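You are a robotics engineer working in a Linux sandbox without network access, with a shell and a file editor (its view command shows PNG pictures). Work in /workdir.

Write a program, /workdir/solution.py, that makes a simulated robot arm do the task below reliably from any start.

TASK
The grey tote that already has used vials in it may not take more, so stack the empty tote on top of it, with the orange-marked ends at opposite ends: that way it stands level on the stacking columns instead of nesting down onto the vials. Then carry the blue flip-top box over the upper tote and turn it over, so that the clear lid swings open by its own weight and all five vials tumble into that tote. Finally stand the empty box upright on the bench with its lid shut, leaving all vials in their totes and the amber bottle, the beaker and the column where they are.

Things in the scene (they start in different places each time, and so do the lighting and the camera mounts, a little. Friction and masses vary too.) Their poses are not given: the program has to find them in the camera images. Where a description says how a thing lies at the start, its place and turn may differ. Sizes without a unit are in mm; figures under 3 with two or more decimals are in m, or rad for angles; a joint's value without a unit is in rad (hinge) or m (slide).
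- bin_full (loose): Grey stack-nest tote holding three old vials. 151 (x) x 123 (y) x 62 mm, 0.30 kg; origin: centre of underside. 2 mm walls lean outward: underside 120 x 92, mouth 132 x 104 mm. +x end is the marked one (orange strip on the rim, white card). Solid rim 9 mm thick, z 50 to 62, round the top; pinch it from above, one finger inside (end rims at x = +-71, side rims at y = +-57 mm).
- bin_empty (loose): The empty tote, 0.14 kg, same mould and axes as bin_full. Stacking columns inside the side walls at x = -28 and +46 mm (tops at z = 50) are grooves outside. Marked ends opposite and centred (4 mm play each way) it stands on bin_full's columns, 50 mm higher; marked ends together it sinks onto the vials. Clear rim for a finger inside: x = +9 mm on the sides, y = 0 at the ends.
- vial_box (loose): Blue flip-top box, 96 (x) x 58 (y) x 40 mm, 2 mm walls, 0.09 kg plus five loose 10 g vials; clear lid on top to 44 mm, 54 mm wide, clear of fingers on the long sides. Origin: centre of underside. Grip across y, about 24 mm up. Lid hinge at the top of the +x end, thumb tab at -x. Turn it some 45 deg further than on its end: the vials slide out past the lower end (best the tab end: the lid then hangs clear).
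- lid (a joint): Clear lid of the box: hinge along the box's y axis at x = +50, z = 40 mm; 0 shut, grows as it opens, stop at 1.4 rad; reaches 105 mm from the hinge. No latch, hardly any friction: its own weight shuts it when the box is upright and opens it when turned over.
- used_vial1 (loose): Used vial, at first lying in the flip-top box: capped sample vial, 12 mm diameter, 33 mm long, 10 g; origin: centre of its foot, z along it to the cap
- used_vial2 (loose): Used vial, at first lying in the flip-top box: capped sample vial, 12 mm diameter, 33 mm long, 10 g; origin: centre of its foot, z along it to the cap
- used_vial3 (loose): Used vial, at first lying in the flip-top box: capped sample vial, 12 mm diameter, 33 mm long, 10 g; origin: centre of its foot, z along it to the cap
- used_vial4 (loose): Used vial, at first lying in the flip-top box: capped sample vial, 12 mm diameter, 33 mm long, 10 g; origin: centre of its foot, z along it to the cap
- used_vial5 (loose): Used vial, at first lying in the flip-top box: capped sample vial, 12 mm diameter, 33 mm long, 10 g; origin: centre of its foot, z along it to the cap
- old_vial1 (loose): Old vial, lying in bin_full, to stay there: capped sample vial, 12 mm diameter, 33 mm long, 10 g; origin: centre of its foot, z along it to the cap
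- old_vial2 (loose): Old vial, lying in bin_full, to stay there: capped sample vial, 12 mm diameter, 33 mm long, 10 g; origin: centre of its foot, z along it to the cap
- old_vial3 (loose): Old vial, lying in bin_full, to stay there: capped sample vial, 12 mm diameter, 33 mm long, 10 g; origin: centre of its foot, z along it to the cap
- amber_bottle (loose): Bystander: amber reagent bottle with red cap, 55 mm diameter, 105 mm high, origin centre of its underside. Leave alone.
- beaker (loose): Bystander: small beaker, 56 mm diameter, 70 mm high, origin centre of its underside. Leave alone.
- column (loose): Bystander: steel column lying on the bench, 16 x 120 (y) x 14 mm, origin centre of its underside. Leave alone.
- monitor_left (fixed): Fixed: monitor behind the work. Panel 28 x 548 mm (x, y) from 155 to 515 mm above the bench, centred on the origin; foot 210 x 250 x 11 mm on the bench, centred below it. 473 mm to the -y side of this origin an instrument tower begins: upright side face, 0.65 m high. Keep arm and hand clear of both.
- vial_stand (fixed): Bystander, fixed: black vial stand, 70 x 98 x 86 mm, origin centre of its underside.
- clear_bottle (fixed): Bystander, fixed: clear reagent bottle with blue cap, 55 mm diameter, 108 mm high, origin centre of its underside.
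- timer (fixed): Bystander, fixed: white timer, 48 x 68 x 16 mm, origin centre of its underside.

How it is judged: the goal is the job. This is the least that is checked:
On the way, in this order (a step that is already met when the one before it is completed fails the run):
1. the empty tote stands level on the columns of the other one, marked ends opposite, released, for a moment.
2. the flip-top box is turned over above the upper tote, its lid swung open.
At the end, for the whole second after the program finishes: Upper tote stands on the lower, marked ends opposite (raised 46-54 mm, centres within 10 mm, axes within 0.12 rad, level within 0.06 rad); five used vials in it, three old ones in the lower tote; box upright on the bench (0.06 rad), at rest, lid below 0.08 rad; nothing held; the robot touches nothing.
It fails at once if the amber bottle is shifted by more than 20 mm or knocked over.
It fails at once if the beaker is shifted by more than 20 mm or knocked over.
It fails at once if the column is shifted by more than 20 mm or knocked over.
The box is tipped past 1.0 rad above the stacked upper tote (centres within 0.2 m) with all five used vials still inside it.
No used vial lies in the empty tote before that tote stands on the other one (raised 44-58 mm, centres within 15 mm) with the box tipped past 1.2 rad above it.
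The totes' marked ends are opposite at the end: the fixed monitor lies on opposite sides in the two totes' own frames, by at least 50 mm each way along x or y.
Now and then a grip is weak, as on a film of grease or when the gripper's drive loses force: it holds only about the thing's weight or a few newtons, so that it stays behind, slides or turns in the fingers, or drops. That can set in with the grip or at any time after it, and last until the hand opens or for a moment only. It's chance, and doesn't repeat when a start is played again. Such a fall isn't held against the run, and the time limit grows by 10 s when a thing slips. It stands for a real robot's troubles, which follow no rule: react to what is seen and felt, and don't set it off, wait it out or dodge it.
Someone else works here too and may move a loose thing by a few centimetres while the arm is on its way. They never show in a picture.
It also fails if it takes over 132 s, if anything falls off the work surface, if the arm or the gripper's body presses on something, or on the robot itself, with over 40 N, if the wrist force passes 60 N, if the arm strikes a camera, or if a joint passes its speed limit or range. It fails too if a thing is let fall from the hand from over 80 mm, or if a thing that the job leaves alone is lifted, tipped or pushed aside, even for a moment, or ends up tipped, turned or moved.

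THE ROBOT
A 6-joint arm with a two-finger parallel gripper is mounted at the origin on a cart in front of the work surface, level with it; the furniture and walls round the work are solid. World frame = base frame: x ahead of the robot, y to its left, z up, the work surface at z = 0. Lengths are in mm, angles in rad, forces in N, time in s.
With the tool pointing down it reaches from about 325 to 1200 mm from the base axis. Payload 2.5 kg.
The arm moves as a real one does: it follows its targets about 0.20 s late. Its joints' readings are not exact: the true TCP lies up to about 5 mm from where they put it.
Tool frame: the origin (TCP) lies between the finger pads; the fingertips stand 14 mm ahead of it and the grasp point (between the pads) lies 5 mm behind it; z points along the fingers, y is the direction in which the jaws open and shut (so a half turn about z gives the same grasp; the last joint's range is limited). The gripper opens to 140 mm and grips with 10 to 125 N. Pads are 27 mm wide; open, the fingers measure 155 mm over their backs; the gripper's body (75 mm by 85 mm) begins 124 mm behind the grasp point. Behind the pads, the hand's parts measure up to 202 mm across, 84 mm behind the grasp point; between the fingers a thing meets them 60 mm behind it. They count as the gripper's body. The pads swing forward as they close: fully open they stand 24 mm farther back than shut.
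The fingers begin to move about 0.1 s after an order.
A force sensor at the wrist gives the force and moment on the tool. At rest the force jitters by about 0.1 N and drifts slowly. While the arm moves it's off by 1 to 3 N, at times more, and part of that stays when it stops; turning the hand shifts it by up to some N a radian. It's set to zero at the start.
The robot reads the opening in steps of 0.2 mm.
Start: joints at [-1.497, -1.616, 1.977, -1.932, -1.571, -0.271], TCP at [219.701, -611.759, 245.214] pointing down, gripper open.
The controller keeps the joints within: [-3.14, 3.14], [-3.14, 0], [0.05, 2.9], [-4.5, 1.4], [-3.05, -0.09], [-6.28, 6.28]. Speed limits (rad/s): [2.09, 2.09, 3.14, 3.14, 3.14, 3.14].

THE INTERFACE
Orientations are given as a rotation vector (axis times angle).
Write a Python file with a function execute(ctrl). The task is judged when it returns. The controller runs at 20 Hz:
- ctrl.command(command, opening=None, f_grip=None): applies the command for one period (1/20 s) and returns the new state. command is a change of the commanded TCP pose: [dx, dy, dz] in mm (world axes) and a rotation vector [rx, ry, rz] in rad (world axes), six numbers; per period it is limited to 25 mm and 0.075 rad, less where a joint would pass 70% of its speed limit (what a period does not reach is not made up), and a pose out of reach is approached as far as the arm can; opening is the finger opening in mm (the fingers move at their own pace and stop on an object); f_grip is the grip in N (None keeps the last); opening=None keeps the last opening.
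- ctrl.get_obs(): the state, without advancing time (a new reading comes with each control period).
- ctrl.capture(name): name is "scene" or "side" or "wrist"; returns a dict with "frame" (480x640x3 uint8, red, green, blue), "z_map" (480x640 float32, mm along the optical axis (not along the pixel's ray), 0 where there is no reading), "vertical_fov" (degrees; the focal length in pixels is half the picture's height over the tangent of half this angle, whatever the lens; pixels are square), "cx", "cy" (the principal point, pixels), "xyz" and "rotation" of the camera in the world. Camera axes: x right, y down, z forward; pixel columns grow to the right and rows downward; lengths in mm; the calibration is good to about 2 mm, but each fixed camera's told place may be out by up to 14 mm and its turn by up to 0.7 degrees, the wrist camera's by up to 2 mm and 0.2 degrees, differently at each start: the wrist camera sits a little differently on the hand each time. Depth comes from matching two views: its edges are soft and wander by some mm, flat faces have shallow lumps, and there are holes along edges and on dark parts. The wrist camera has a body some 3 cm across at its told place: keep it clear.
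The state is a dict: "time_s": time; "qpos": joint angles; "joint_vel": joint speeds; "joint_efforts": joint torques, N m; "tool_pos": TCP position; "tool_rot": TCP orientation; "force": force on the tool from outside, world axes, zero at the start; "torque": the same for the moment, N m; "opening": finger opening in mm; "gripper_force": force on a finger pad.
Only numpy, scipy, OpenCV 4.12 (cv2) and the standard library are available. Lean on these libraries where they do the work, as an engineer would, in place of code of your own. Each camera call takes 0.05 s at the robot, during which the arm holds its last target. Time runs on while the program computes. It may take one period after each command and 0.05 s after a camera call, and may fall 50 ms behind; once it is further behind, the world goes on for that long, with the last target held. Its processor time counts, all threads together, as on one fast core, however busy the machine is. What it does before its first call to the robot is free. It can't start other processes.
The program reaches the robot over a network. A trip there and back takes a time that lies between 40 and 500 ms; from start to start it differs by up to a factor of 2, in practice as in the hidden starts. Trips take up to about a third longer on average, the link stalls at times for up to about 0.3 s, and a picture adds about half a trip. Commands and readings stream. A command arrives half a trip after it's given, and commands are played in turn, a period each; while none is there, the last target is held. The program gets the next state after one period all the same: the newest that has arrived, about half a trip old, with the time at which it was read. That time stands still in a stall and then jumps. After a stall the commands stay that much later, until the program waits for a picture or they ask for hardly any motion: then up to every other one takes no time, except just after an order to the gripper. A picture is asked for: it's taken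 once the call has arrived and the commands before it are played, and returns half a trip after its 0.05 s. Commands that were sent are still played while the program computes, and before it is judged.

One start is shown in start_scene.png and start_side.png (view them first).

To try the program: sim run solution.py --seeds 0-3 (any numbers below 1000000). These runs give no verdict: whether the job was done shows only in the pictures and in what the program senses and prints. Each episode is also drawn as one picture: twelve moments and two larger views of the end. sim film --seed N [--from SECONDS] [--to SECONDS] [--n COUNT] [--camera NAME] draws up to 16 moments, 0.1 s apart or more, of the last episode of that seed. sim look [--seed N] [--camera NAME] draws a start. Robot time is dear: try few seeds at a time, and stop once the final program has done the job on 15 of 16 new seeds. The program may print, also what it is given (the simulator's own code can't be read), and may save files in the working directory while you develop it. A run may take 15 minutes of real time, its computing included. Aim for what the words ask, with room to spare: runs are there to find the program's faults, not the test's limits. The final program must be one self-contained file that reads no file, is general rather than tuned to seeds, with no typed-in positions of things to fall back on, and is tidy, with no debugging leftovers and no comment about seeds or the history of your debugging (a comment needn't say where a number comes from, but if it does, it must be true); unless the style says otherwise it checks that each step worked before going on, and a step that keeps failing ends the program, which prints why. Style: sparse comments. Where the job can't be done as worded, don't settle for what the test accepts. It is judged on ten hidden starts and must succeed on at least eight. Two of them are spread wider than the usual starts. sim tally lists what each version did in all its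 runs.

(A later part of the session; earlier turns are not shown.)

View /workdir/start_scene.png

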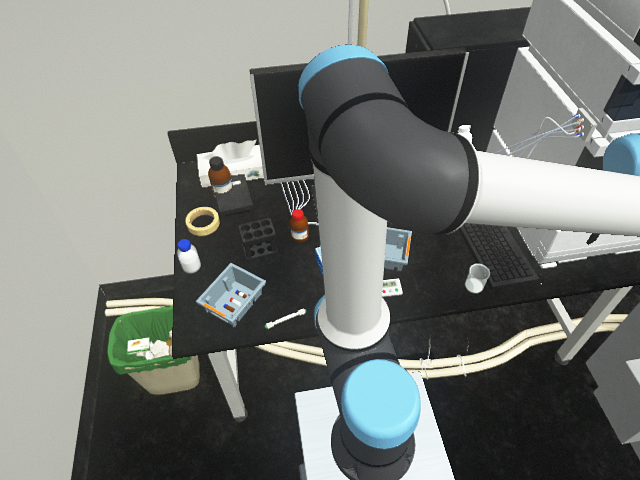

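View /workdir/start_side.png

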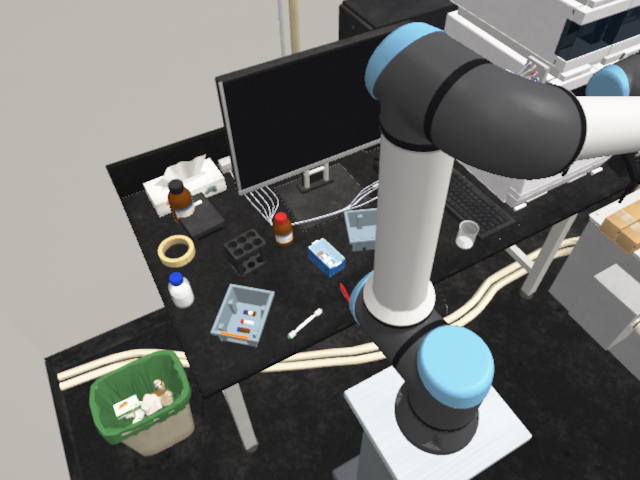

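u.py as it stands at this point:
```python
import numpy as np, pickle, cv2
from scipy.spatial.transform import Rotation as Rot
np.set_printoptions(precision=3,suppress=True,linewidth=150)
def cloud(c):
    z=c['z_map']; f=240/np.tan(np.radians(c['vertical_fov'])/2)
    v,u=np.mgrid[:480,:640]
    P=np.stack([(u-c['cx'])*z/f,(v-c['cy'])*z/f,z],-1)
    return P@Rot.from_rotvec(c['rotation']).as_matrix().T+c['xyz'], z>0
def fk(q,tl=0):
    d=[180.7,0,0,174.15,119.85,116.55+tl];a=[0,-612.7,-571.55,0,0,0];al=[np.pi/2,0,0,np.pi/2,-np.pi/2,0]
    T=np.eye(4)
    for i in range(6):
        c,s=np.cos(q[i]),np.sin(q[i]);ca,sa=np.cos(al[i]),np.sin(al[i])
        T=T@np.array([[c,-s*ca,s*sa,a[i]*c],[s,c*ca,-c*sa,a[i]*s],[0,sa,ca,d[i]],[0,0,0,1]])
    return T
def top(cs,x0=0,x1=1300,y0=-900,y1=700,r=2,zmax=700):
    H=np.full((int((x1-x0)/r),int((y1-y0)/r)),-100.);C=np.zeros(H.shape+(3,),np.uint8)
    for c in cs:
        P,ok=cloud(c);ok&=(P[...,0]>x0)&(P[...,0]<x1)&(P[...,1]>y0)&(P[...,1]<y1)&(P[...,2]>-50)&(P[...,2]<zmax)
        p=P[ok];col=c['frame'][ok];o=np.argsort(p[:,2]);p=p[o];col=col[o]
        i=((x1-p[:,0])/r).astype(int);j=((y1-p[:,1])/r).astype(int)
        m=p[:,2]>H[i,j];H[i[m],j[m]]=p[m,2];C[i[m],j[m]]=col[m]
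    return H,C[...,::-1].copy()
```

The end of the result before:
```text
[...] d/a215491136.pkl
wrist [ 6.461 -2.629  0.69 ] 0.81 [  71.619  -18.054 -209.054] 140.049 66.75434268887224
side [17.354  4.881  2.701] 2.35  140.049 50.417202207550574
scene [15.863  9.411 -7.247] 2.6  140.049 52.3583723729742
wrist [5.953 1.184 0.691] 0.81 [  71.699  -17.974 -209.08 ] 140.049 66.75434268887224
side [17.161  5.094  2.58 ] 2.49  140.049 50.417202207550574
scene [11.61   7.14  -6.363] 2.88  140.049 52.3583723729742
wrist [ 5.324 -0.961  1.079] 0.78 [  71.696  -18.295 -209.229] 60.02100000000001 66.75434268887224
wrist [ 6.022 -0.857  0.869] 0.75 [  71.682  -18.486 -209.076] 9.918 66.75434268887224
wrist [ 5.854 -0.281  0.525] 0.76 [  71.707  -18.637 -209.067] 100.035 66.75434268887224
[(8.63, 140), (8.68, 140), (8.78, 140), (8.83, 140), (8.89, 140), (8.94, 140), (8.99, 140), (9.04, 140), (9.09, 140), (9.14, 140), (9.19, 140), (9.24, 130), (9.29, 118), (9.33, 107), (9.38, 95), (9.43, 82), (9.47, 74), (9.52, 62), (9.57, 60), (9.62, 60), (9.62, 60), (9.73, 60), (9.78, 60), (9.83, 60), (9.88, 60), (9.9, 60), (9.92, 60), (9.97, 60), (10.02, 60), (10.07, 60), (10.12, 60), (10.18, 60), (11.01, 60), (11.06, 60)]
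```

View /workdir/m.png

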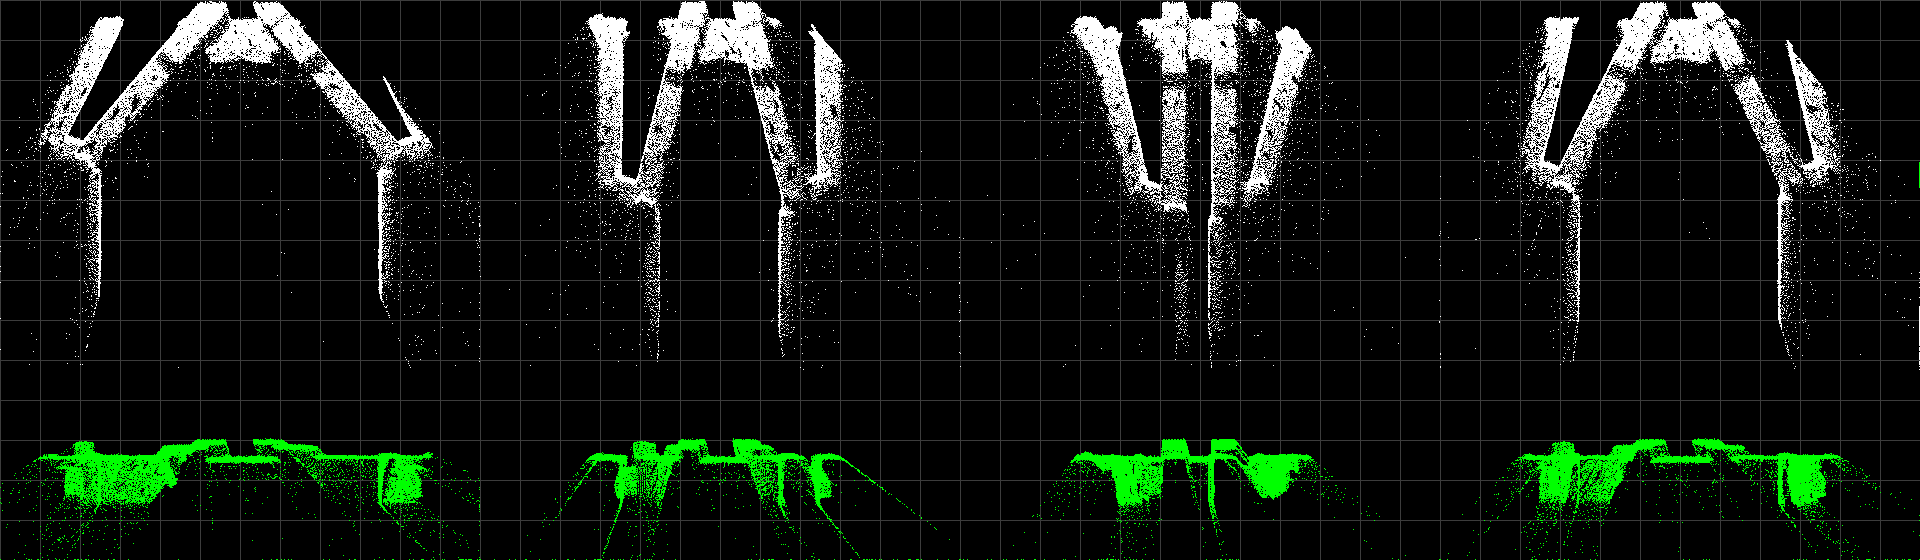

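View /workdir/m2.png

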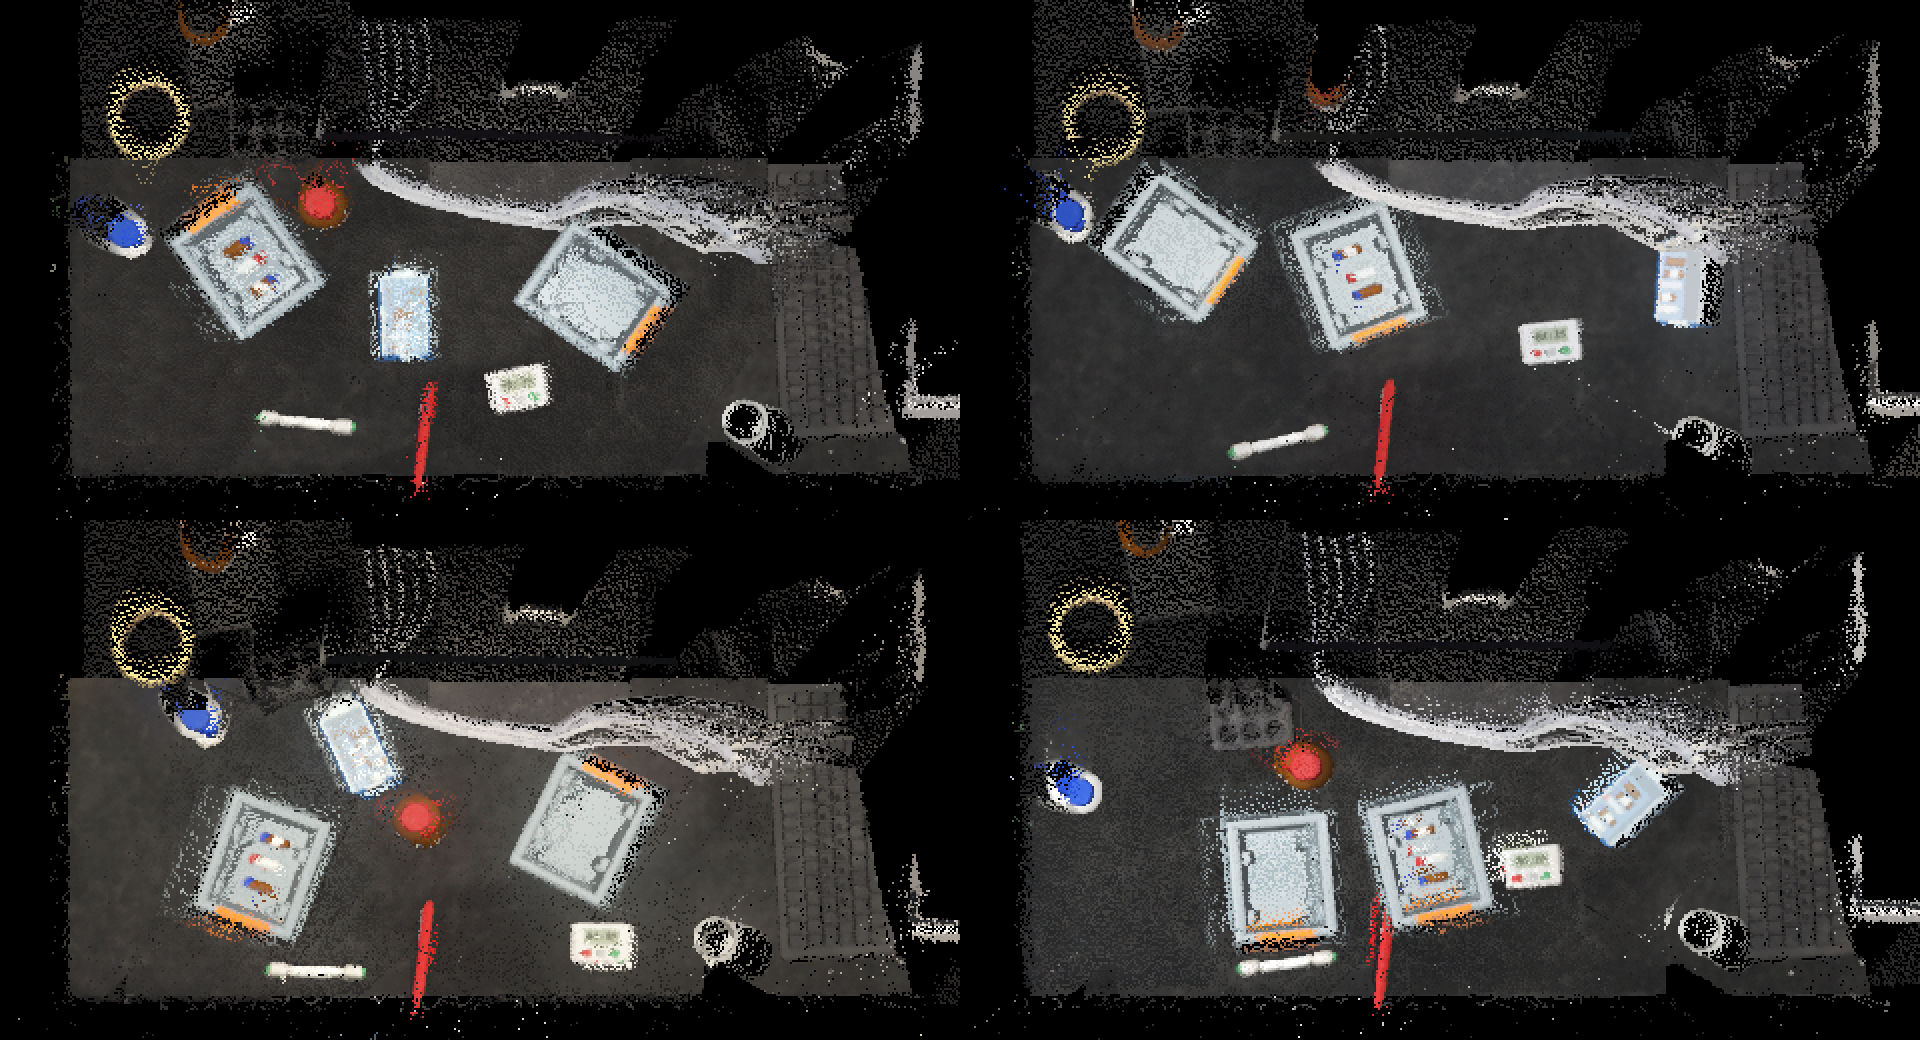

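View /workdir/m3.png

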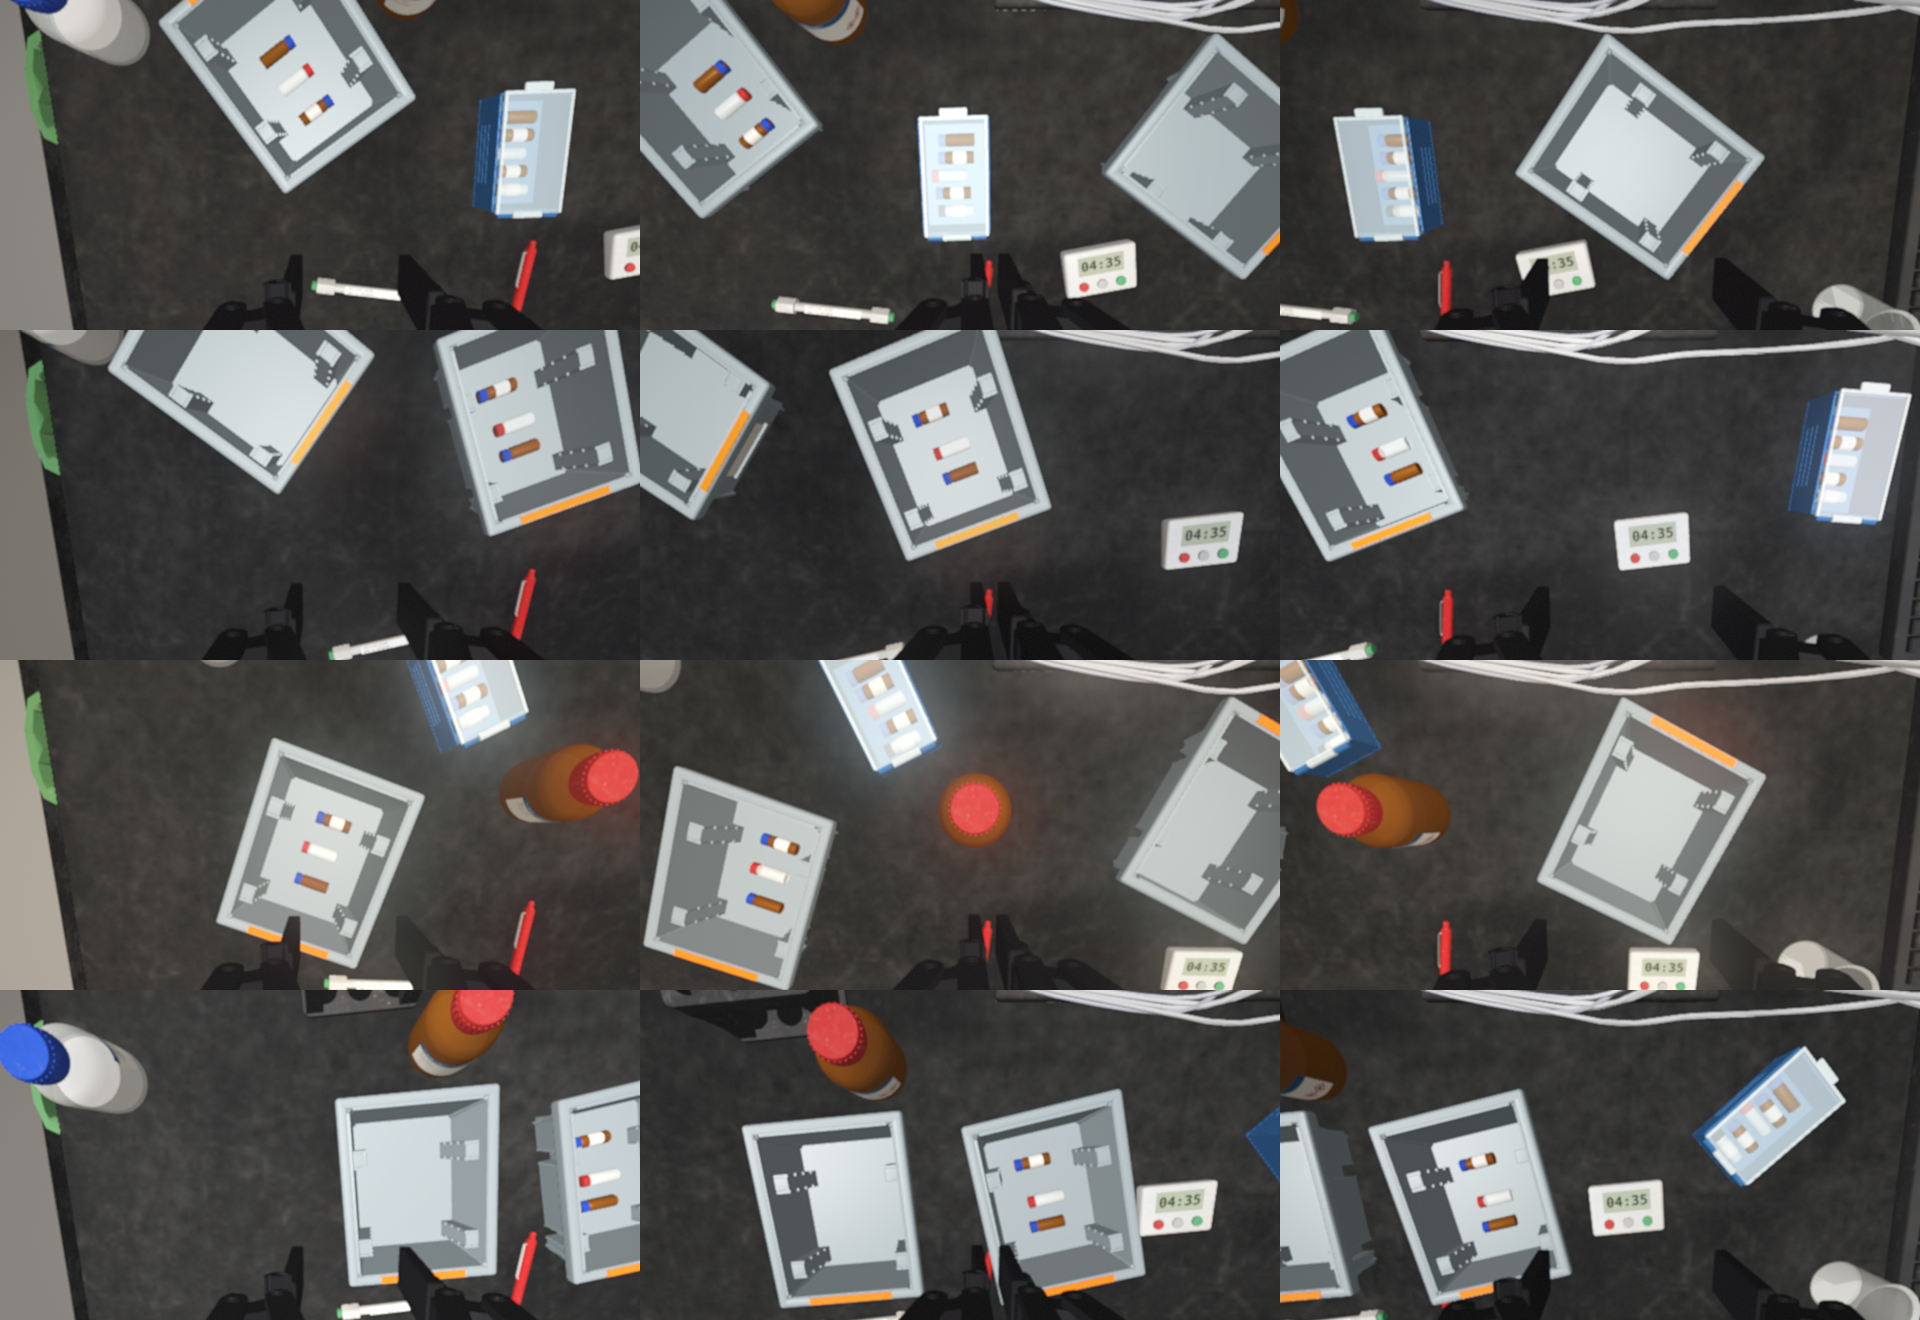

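```bash
cd /workdir; cat > v3.py <<'E'
from u import *
import glob
out=[]
F=sorted(glob.glob('d/a*.pkl'))
for f,k,c in [(F[0],7,(505,45)),(F[0],0,(505,45)),(F[0],6,(505,45)),(F[3],8,(545,-285))]:
    log,S=pickle.load(open(f,'rb'));s=S[k];P,ok=cloud(s)
    z=s['z_map'];K=np.ones((3,3),np.uint8)
    rng=cv2.dilate(z,K)-cv2.erode(np.where(z>0,z,1e4).astype('f4'),K);ok&=rng<12
    m=ok&(np.hypot(P[...,0]-c[0],P[...,1]-c[1])<72)&(abs(P[...,2]-44)<6)
    p=P[m];r=cv2.minAreaRect(p[:,:2].astype('f4'));print(r,np.median(p[:,2]))
    a=np.radians(r[2]+(90 if r[1][0]<r[1][1] else 0));R=Rot.from_euler('z',a).as_matrix()
    m=ok&(np.hypot(P[...,0]-c[0],P[...,1]-c[1])<80)&(P[...,2]>4)
    q=(P[m]-[*r[0],0])@R;im=np.zeros((560,480,3),np.uint8)
    im[::40]=60;im[:,::40]=60
    for (x,y,zz),col in zip(q,s['frame'][m]):
        cv2.circle(im,(int(x*4+240),int(y*4+160)),1,col[::-1].tolist(),-1);cv2.circle(im,(int(x*4+240),int(560-zz*4)),1,col[::-1].tolist(),-1)
    out.append(im)
cv2.imwrite('m.png',np.hstack(out))
E
python3 v3.py
```

View /workdir/m.png

```text
((506.5487060546875, 44.50483322143555), (106.98963165283203, 57.21651077270508), 1.3637826442718506) 44.40628452445583
((507.1573791503906, 42.09688949584961), (105.1291732788086, 57.325504302978516), 1.5983977317810059) 44.09096248076676
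((506.1127014160156, 45.30419921875), (106.1411361694336, 61.29010009765625), 1.392751932144165) 43.61461248941015
((545.8530883789062, -280.263427734375), (57.823429107666016, 108.05758666992188), 42.653907775878906) 44.48006763426977
```

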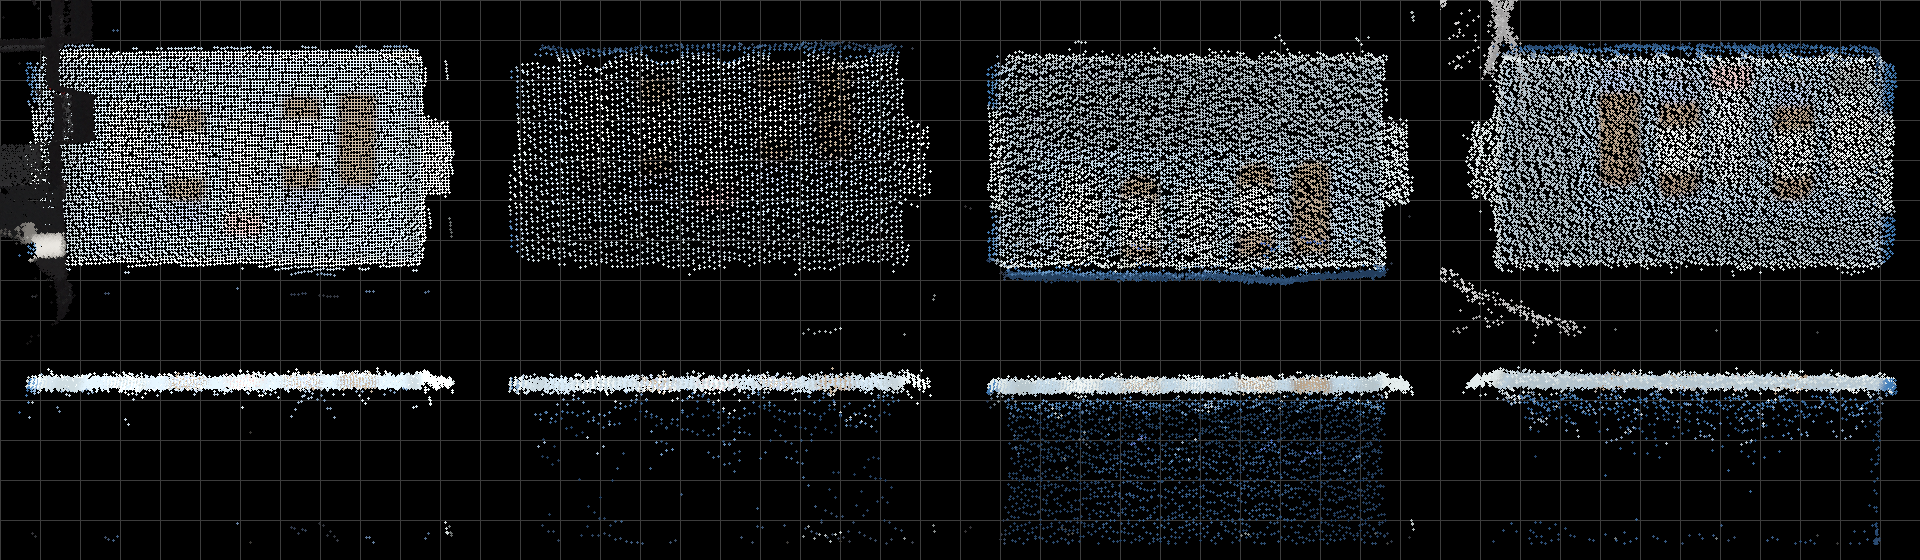

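```bash
cd /workdir; cat > p1.py <<'E'
"""Stack the empty tote on the full one, empty the vial box into it and put the box back.

Lengths are in mm. A thing's pose is a 4x4 matrix; a tool pose is (x, y, z, yaw, lean, roll),
pointing straight down when lean and roll are zero.
"""
import cv2
import numpy as np
from scipy import ndimage
from scipy.optimize import least_squares
from scipy.spatial.transform import Rotation

cv2.setNumThreads(1)

PERIOD = 0.05
RIM_X, RIM_Y, RIM_Z, STACK_RISE = 71.0, 57.0, 62.0, 50.0
TOTE_SIZE = np.array([151.0, 123.0, 62.0])
BOX_SIZE = np.array([108.0, 58.0, 44.0])
BOX_LIP = np.array([-48.0, 0.0, 40.0])
CAMERA = np.array([72.0, -18.0, -209.0])
MAP_LOW, MAP_HIGH = np.array([250.0, -560.0]), np.array([950.0, 520.0])
DOWN = np.diag([1.0, -1.0, -1.0])


class Retry(Exception):
    """A step did not work; look again and have another go."""


class GiveUp(Exception):
    """The job cannot go on."""


# ---------------------------------------------------------------- geometry

def frame(xyz=(0, 0, 0), yaw=0.0, pitch=0.0, roll=0.0):
    T = np.eye(4)
    T[:3, :3] = Rotation.from_euler("ZYX", [yaw, pitch, roll]).as_matrix()
    T[:3, 3] = xyz
    return T


def to_world(T, points):
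    return points @ np.swapaxes(T[..., :3, :3], -1, -2) + T[..., None, :3, 3]


def to_local(T, points):
    return (points - T[:3, 3]) @ T[:3, :3]


def wrap(angle):
    return (angle + np.pi) % (2 * np.pi) - np.pi


def yaw_of(T):
    return np.arctan2(T[1, 0], T[0, 0])


def tilt_of(T):
    return np.arccos(np.clip(T[2, 2], -1, 1))


def levelled(T):
    return frame(T[:3, 3], yaw_of(T))


def difference(A, B):
    """Distance and angle between two poses."""
    D = np.linalg.inv(A) @ B
    return np.linalg.norm(D[:3, 3]), Rotation.from_matrix(D[:3, :3]).magnitude()


def tool_frame(pose):
    pose = np.asarray(pose, float)
    T = np.zeros(pose.shape[:-1] + (4, 4))
    T[..., :3, :3] = Rotation.from_euler("ZYX", pose[..., 3:]).as_matrix() @ DOWN
    T[..., :3, 3] = pose[..., :3]
    T[..., 3, 3] = 1
    return T


def tool_pose(T, near_yaw=0.0):
    angles = Rotation.from_matrix(T[..., :3, :3] @ DOWN).as_euler("ZYX")
    angles[..., 0] = near_yaw + wrap(angles[..., 0] - near_yaw)
    return np.concatenate([T[..., :3, 3], angles], -1)


def raised(pose, dz):
    return pose + np.array([0, 0, dz, 0, 0, 0])


def block_distance(T, size, points):
    """Signed distance to a block whose origin is the centre of its underside."""
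    d = np.abs(to_local(T, points) - [0, 0, size[2] / 2]) - np.asarray(size) / 2
    return np.linalg.norm(np.maximum(d, 0), axis=-1) + np.minimum(d.max(-1), 0)


def fit_plane(points, band):
    """Frame whose xy plane holds the most points, z upward."""
    rng = np.random.default_rng(0)
    sample = points[rng.integers(len(points), size=600)]
    a, b, c = sample[:100], sample[100:200], sample[200:300]
    normals = np.cross(b - a, c - a) + [0, 0, 1e-9]
    normals /= np.linalg.norm(normals, axis=1, keepdims=True)
    best = (np.abs(sample @ normals.T - (a * normals).sum(1)) < band).sum(0).argmax()
    centre, normal = a[best], normals[best]
    for _ in range(3):
        inliers = points[np.abs((points - centre) @ normal) < band]
        centre = inliers.mean(0)
        normal = np.linalg.eigh(np.cov(inliers.T))[1][:, 0]
    T = frame(centre)
    T[:3, :3] = Rotation.align_vectors([np.copysign(1, normal[2]) * normal], [[0, 0, 1]])[0].as_matrix()
    return T


# ---------------------------------------------------------------- vision

def point_cloud(shot, max_step):
    """Rows of (x, y, z, r, g, b), without the smeared pixels along depth edges."""
    z = shot["z_map"]
    kernel = np.ones((3, 3), np.uint8)
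    step = cv2.dilate(z, kernel) - cv2.erode(np.where(z > 0, z, np.float32(1e4)), kernel)
    v, u = np.nonzero((z > 0) & (step < max_step))
    focal = z.shape[0] / 2 / np.tan(np.radians(shot["vertical_fov"]) / 2)
    rays = np.c_[(u - shot["cx"]) / focal, (v - shot["cy"]) / focal, np.ones(len(u))]
    points = (rays * z[v, u, None]) @ Rotation.from_rotvec(shot["rotation"]).as_matrix().T + shot["xyz"]
    keep = points[:, 2] > -30
    return np.c_[points[keep], shot["frame"][v[keep], u[keep]]]


def crop(cloud, low, high):
    x, y = cloud[:, 0], cloud[:, 1]
    return cloud[(x > low[0]) & (x < high[0]) & (y > low[1]) & (y < high[1])]


def height_map(points, low, high, cell):
    """Highest point per cell; -inf where nothing was seen."""
    points = crop(points, low, high)
    heights = np.full(((high - low) / cell).astype(int) + 1, -np.inf)
    np.maximum.at(heights, tuple(((points[:, :2] - low) / cell).astype(int).T), points[:, 2])
    return heights


def rim_outline(x, y):
    d = np.abs(np.maximum(np.abs(x) - RIM_X, np.abs(y) - RIM_Y))
    return np.where(d < 4, 1.0, np.where((d > 8) & (d < 14), -0.3, 0.0))


def lid_outline(x, y):
    d = np.minimum(np.maximum(np.abs(x - 2.5) - 50, np.abs(y) - 27),
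                   np.maximum(np.abs(x + 50) - 4.5, np.abs(y) - 10))
    return np.where(d < 9, np.clip(-d / 1.5, -1, 1), 0.0)


def match_outline(evidence, low, cell, outline, reach, yaws):
    """Best score (1 is perfect) and planar pose of an outline in a map of +1 / 0 / -1."""
    n = int(reach / cell)
    x, y = np.mgrid[-n:n + 1, -n:n + 1] * cell
    padded = np.pad(evidence.astype(np.float32), n)
    best = (-np.inf, 0, 0, 0)
    for yaw in yaws:
        c, s = np.cos(yaw), np.sin(yaw)
        template = outline(c * x + s * y, c * y - s * x).astype(np.float32)
        scores = cv2.matchTemplate(padded, template / np.abs(template).sum(), cv2.TM_CCORR)
        _, score, _, (j, i) = cv2.minMaxLoc(scores)
        best = max(best, (score, i, j, yaw))
    score, i, j, yaw = best
    return score, frame([low[0] + (i + 0.5) * cell, low[1] + (j + 0.5) * cell, 0], yaw)


def rim_offset(local):
    return np.maximum(np.abs(local[:, 0]) - RIM_X, np.abs(local[:, 1]) - RIM_Y)


def is_orange(cloud):
    r, g, b = cloud[:, 3:].T
    return (r > 140) & (r - b > 60) & (g - b > 20)


def find_tote(cloud, near=None, reach=170):
    """Pose of the tote whose rim shows best, anywhere or near an earlier pose; None if none."""
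    low, high = (MAP_LOW, MAP_HIGH) if near is None else (near[:2, 3] - reach, near[:2, 3] + reach)
    cloud = crop(cloud, low, high)
    heights = height_map(cloud, low, high, 3)
    ridge = (heights > 35) & (heights > ndimage.maximum_filter(heights, 5) - 5)
    evidence = np.where(ridge, 1, np.where(np.isfinite(heights), -1, 0))
    score, rim = match_outline(evidence, low, 3, rim_outline, 112, np.radians(np.arange(0, 180, 4)))
    if score < 0.2:
        return None
    cloud = cloud[cloud[:, 2] > 35]
    cloud = cloud[np.abs(rim_offset(to_local(rim, cloud[:, :3]))) < 14]
    points = cloud[:, :3]
    plane = fit_plane(points[np.abs(rim_offset(to_local(rim, points))) < 3], 2.0)
    centre = rim[:3, 3] + [0, 0, (plane[:3, 3] - rim[:3, 3]) @ plane[:3, 2] / max(plane[2, 2], 0.1)]
    rim = plane @ frame(to_local(plane, centre), yaw_of(rim))
    for _ in range(2):
        local = to_local(rim, points)
        top = local[(np.abs(local[:, 2]) < 2.2) & (np.abs(rim_offset(local)) < 8)]
        if len(top) < 200:
            return None
        top = top[::len(top) // 2500 + 1]

        def misfit(p):
            moved = to_local(frame(p[:3], *p[3:] / 70), top)
            return np.r_[rim_offset(moved), moved[:, 2]]

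        p = least_squares(misfit, np.zeros(6), method="lm", max_nfev=30).x
        rim = rim @ frame(p[:3], *p[3:] / 70)
    local = to_local(rim, points)
    strip = (np.abs(local[:, 2]) < 4) & (np.abs(local[:, 1]) < 28) & (np.abs(rim_offset(local)) < 3)
    vote = np.sum(np.sign(local[strip, 0]) * np.where(is_orange(cloud[strip]), 1, -1))
    if abs(vote) < 30:
        if near is None:
            return None
        vote = rim[:3, 0] @ near[:3, 0]
    return rim @ frame([0, 0, -RIM_Z], 0 if vote > 0 else np.pi)


def find_lid(cloud, centre, reach):
    """Pose of the box from its shut lid, which faces the camera near centre; None if not seen."""
    cloud = crop(cloud, centre[:2] - 220, centre[:2] + 220)
    close = np.linalg.norm(cloud[:, :3] - centre, axis=1) < reach
    pale = cloud[close & (cloud[:, 3:].min(1) > 90), :3]
    if len(pale) < 200:
        return None
    plane = fit_plane(pale, 1.5)
    local = to_local(plane, cloud[:, :3])
    local = local[np.abs(local[:, 2]) < 3]
    low, yaws = np.full(2, -90.0), np.radians(np.arange(0, 180, 6))
    for cell in (3, 1):
        on_lid = ndimage.binary_closing(np.isfinite(height_map(local, low, -low, cell)), np.ones((3, 3)))
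        score, lid = match_outline(2 * on_lid - 1, low, cell, lid_outline, 72, yaws)
        yaws = yaw_of(lid) + np.radians(np.r_[-4:4.1:1, 176:184.1:1])
    return plane @ lid @ frame([0, 0, -BOX_SIZE[2]]) if score > 0.65 else None


def find_box(cloud, near=None):
    """Pose of the box standing upright on the bench with its lid shut; None if not seen so."""
    low, high = (MAP_LOW, MAP_HIGH) if near is None else (near[:2, 3] - 130, near[:2, 3] + 130)
    level = np.abs(height_map(cloud[cloud[:, 2] < 70], low, high, 3) - BOX_SIZE[2] - 1) < 6
    score, spot = match_outline(2 * level - 1, low, 3, lid_outline, 72, np.radians(np.arange(0, 180, 10)))
    return find_lid(cloud, spot[:3, 3] + [0, 0, BOX_SIZE[2]], 45) if score > 0.45 else None


def vial_load(cloud, tote):
    """How many vials' worth of volume lies on a tote's floor."""
    local = to_local(tote, cloud[:, :3])
    half = np.array([56.0, 42.0])
    heights = height_map(local[local[:, 2] < 40], -half, half, 2) - 2
    x, y = np.meshgrid(np.arange(-55, 59, 2), np.arange(-41, 45, 2), indexing="ij")
    columns = (np.abs(y) > 30) & (np.minimum(np.abs(x + 28), np.abs(x - 46)) < 11)
    return heights[(heights > 5) & ~columns].sum() * 4 / 3900


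def find_monitor(cloud):
    """Pose of the monitor's origin, from the dark upright panel and its +y edge."""
    dark = cloud[(cloud[:, 2] > 165) & (cloud[:, 2] < 500) & (cloud[:, 3:].max(1) < 70)]
    dark = crop(dark, MAP_LOW, MAP_HIGH)[:, :3]
    if len(dark) < 200:
        raise GiveUp("the monitor was not seen")
    plane = fit_plane(dark, 4.0)
    normal = plane[:2, 2] * np.sign(plane[0, 2])
    face = frame([*plane[:2, 3], 0], np.arctan2(normal[1], normal[0]))
    local = to_local(face, dark)
    edge = np.percentile(local[np.abs(local[:, 0]) < 6, 1], 99.8) + 5
    return face @ frame([14, edge - 274, 0])
E
cat > probe.py <<'E'
import numpy as np, pickle, time
from scipy.spatial.transform import Rotation as Rot
def execute(ctrl):
    o=ctrl.get_obs(); st=[o['tool_pos'].copy(),Rot.from_rotvec(o['tool_rot'])]; log=[];shots=[]
    def go(p,yaw,T,op=None):
        R=Rot.from_euler('z',yaw)*Rot.from_euler('x',np.pi)
        n=int(T*20);s=np.linspace(0,1,n+1);s=np.diff(s**3*(10-15*s+6*s*s))
        d=np.r_[np.array(p)-st[0],(R*st[1].inv()).as_rotvec()]
        for k in s: log.append(ctrl.command(d*k,op))
        for k in range(6): log.append(ctrl.command(np.zeros(6)))
        st[:]=np.array(p,float),R
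    def shot(n):
        c=ctrl.capture(n);c['name']=n;c['obs']=ctrl.get_obs();shots.append(c)
    y=-np.pi/2
    go([490,-170,320],y,2.2);shot('wrist')
    go([490,110,320],y,1.3);shot('wrist')
    go([490,380,320],y,1.3);shot('wrist')
    pickle.dump((log,shots),open('d/b%d.pkl'%(time.time()*1000%1e9),'wb'))
E
sim run probe.py --seeds 5-7 | head -20
cat > t1.py <<'E'
from p1 import *
import glob,pickle,time
np.set_printoptions(precision=1,suppress=True,linewidth=150)
def d(T): return None if T is None else np.r_[T[:3,3],np.degrees(Rotation.from_matrix(T[:3,:3]).as_euler('ZYX'))]
def cl(s):
    c=point_cloud(s,12);o=s['obs'];T=frame(o['tool_pos']);T[:3,:3]=Rotation.from_rotvec(o['tool_rot']).as_matrix()
    l=to_local(T,c[:,:3]);return c[~((l[:,2]<40)&(abs(l[:,0])<90)&(abs(l[:,1])<130))]
if __name__=='__main__':
  ims=[]
  for f in sorted(glob.glob('d/[ab]*.pkl')):
    log,S=pickle.load(open(f,'rb'));S=[s for s in S if s['name']=='wrist'];t=time.process_time()
    C=[cl(s) for s in S];c=np.vstack(C[:2] if 'd/a' in f else C);c0=c;T=[]
    for k in range(3):
        a=find_tote(c)
        print(f,'tote',d(a),a is not None and vial_load(c,a))
        if a is None: break
        T.append(a);c=c[block_distance(a,TOTE_SIZE,c[:,:3])>6]
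    b=find_box(c);print('box',d(b),time.process_time()-t)
    if 'd/b' in f:
        print('mon',d(find_monitor(c)));H=height_map(c0,MAP_LOW,MAP_HIGH,2.5)[::-1,::-1]
        h=cv2.applyColorMap(np.clip((H+20)*1.6,0,255).astype(np.uint8),cv2.COLORMAP_TURBO)
        ims.append(np.hstack([cv2.resize(s['frame'][...,::-1],(420,315)) for s in S]+[cv2.resize(h,(486,315))]))
    for k in C:
        t=time.process_time();print('   ',[d(find_tote(k,a,130)) for a in T],d(find_box(k,b)),round(time.process_time()-t,2))
  cv2.imwrite('m.png',np.vstack(ims))
E
OMP_NUM_THREADS=1 python3 t1.py
```

View /workdir/m.png

```text
seed 5: ran (8.95 s)
  peaks (forces smoothed over 0.04 s; joint_speed as a share of its limit): {'wrist_N': 1.41, 'joint_speed': 0.36}
seed 6: ran (8.35 s)
  peaks (forces smoothed over 0.04 s; joint_speed as a share of its limit): {'wrist_N': 2.8, 'joint_speed': 0.36}
seed 7: ran (9.02 s)
  peaks (forces smoothed over 0.04 s; joint_speed as a share of its limit): {'wrist_N': 1.7, 'joint_speed': 0.36}
seed 5 drawn, picture: /workdir/pics/film_8_5.png
seed 6 drawn, picture: /workdir/pics/film_8_6.png
seed 7 drawn, picture: /workdir/pics/film_8_7.png
3 run
d/a215489406.pkl tote [571.6 240.    0.9  35.9  -0.4  -0. ] 4.693656117600366
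d/a215489406.pkl tote [ 529.9 -190.8    0.2 -125.2   -0.2    0.6] 0.057638909716116064
d/a215489406.pkl tote None False
box [ 507.2   44.9   -0.2 -179.     0.4    0. ] 0.612693895
    [array([571.7, 237.3,   0.7,  35.9,  -0.3,  -0.2]), array([ 529.6, -191.5,    0.6, -125.2,    0.1,    0.2])] [ 507.1   42.1    0.1 -178.     0.2    0.1] 0.11
    [array([571.5, 242.3,   1. ,  35.7,  -0.4,  -0. ]), array([ 529.5, -187.3,   -1.5, -125.5,    0.4,    0. ])] [ 507.3   46.7   -0.6 -178.     0.4   -0.4] 0.1
    [array([571.3, 241.7,   1.2,  35.4,  -0.4,   0. ]), None] [ 505.8   46.    -0.4 -178.     0.3   -0.5] 0.11
    [array([571.5, 239.1,   1.4,  35.9,  -0.4,  -0.1]), array([ 516.2, -168.2,    0.2, -125.4,    0.3,    0.2])] [ 506.8   44.3    0.4 -178.     0.3   -0.2] 0.12
    [None, array([ 516. , -170.4,    0.7, -125.5,    0.1,    0.3])] [ 505.6   42.3    0.3 -178.     0.2    0.2] 0.12
d/a215489911.pkl tote [ 555.8   51.9   -1.7 -159.6    0.2    0. ] 4.361479361572482
d/a215489911.pkl tote [ 590.8  275.7   -1.1 -125.8    0.3    0.1] 0.08241732298879036
d/a215489911.pkl tote None False
box [ 548.3 -350.3   -1.6  176.     0.4   -0.3] 0.600259163
    [array([ 555.9,   48.7,   -1.5, -159.8,    0.1,    0.2]), array([ 591.1,  272.8,   -1.6, -125.8,    0. ,    0.3])] [ 547.5 -349.9   -1.6  176.     0.3   -0.3] 0.1
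    [array([ 555.8,   55. ,   -2. , -159.6,    0.3,   -0.2]), array([ 590.6,  277.2,   -0.9, -126.3,    0.2,    0.1])] None 0.06
    [array([ 555.5,   54.6,   -1.9, -159.4,    0.2,   -0.1]), array([ 590.5,  276.1,   -0.8, -126.5,    0.2,    0.1])] None 0.08
    [array([ 555.2,   51.5,   -1.2, -159.7,    0.2,    0. ]), array([ 590.6,  274.2,   -0.9, -126.1,    0.1,    0.3])] None 0.07
    [array([ 554.6,   49. ,   -1.7, -159.4,    0.1,    0.1]), None] [ 546.8 -349.9   -1.5  176.     0.3   -0. ] 0.11
d/a215490362.pkl tote [ 513.7 -175.8   -0.4  -26.5   -0.6   -0.1] 0.010482648204336373
d/a215490362.pkl tote [469.2 220.3  -0.5 160.3   0.2  -0.2] 4.515410290518464
d/a215490362.pkl tote None False
box [ 615.1  103.8   -0.1 -155.     0.3    0.1] 0.59720292
    [array([ 513.6, -176.7,    0. ,  -26.5,   -0.4,    0.2]), array([469.8, 217.8,  -0.7, 160.5,   0.3,  -0. ])] [ 614.9  102.2    0.1 -156.     0.3    0.3] 0.11
    [array([ 513.2, -172.8,   -1.8,  -26.4,   -0. ,    0.4]), array([469. , 223.2,  -0.3, 160.2,   0.2,  -0.3])] [ 616.   106.4   -0.2 -155.     0.4    0. ] 0.1
    [None, array([468.1, 222.5,  -0. , 160.4,   0.2,  -0.4])] None 0.1
    [array([ 512.8, -175.1,   -0.2,  -26.6,   -0.2,    0.1]), array([469. , 219.6,   0.1, 160.3,   0.3,  -0.2])] [ 611.   102.6    0.5 -153.     0.3    0.1] 0.12
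    [array([ 512.5, -177.1,    0.1,  -26.5,   -0.4,    0.1]), None] None 0.11
d/a215491136.pkl tote [ 478.3  -37.1   -0.1 -166.9    0.3    0.1] 4.60913913575129
d/a215491136.pkl tote [ 453.1  146.7   -0.4 -175.     0.3    0.1] 0.07566802611900274
d/a215491136.pkl tote None False
box [ 546.8 -279.7    1.   133.     0.2   -0. ] 0.6054086280000002
    [array([ 478.9,  -40.5,    0.1, -166.9,    0.2,    0.3]), array([ 453.6,  143.8,   -0.8, -175.1,    0.3,    0.2])] [ 546.8 -279.4    0.9  133.     0.3   -0.1] 0.1
    [array([ 478. ,  -34.5,   -0.2, -166.8,    0.3,   -0. ]), array([ 452.6,  149.9,    0. , -174.8,    0.3,   -0.1])] None 0.07
    [array([ 477.5,  -35.9,   -0. , -166.6,    0.4,    0.5]), array([ 468. ,  141.1,   -0.1, -174.9,    0.4,   -0.1])] None 0.07
    [array([ 477.6,  -37.1,    0.1, -166.8,    0.3,    0.1]), array([ 469.3,  137.4,   -0.2, -175. ,    0.4,    0.1])] None 0.08
    [array([ 477.8,  -40.8,   -0.5, -166.8,    0.3,    0.3]), array([ 470.2,  137.1,   -0.4, -175.1,    0.3,   -0.7])] [ 544.9 -279.5    0.5  133.     0.4   -0.2] 0.12
d/b217096665.pkl tote [526.2  83.4   1.1 -46.7  -0.5   0.1] 0.0967427045428296
d/b217096665.pkl tote [ 437.9 -202.9    0.8  -50.8   -0.5    0.3] 3.677917556450943
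d/b217096665.pkl tote None False
box [ 528.2  269.4    0.9 -143.     0.4    0. ] 0.6796003930000003
mon [ 747.  -114.9    0.     0.1    0.     0. ]
    [array([526.8,  80.1,   1.2, -46.9,  -0.5,   0.4]), array([ 437.9, -203.5,    0.8,  -50.7,   -0.5,    0.3])] None 0.06
    [array([526.5,  84. ,   1.4, -46.9,  -0.3,   0.4]), None] [ 529.2  266.6    1.7 -143.     0.4    0. ] 0.1
    [None, None] [ 527.6  269.9    0.5 -143.     0.3   -0.1] 0.09
d/b217097355.pkl tote [ 510.5   66.9    0.  -152.6    0.2    0.4] 0.17085168604561551
d/b217097355.pkl tote [ 566.8 -279.4    1.   -79.7   -0.4    0.4] 3.8510884407573824
d/b217097355.pkl tote None False
box [412.1 271.   -0.8 165.    0.4  -0.1] 0.610772055
mon [ 746.3 -117.     0.     0.1    0.     0. ]
    [array([ 511.1,   63.4,   -0.3, -153.6,    0.2,    0.2]), array([ 566.8, -279.4,    1. ,  -79.7,   -0.4,    0.4])] None 0.06
    [array([ 510.6,   67.7,    0.3, -153.9,    0.3,    0.3]), None] [413.4 269.1  -0.3 165.    0.7   0. ] 0.09
    [None, None] [410.8 272.5  -1.  164.    0.3  -0.1] 0.08
d/b217097441.pkl tote [517.7 225.8   0.8  95.9  -0.3  -0.3] 0.07059452749446932
d/b217097441.pkl tote [ 511.  -269.5    1.4 -117.8   -0.     0.3] 3.674980593752839
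d/b217097441.pkl tote None False
box [555.  -52.9   1.1 141.    0.1  -0.3] 0.6623342059999997
mon [ 747.5 -114.7    0.     0.1    0.     0. ]
    [None, array([ 511. , -269.5,    1.4, -117.8,   -0. ,    0.3])] [554.4 -54.7   1.3 141.    0.2  -0.2] 0.1
    [array([518.3, 222.8,   1.7,  96.1,  -0.1,  -0.4]), None] [556.  -52.    0.8 141.    0.1  -0.4] 0.1
    [array([517.2, 228.2,   0.3,  95.7,  -0.5,  -0.3]), None] None 0.05
```

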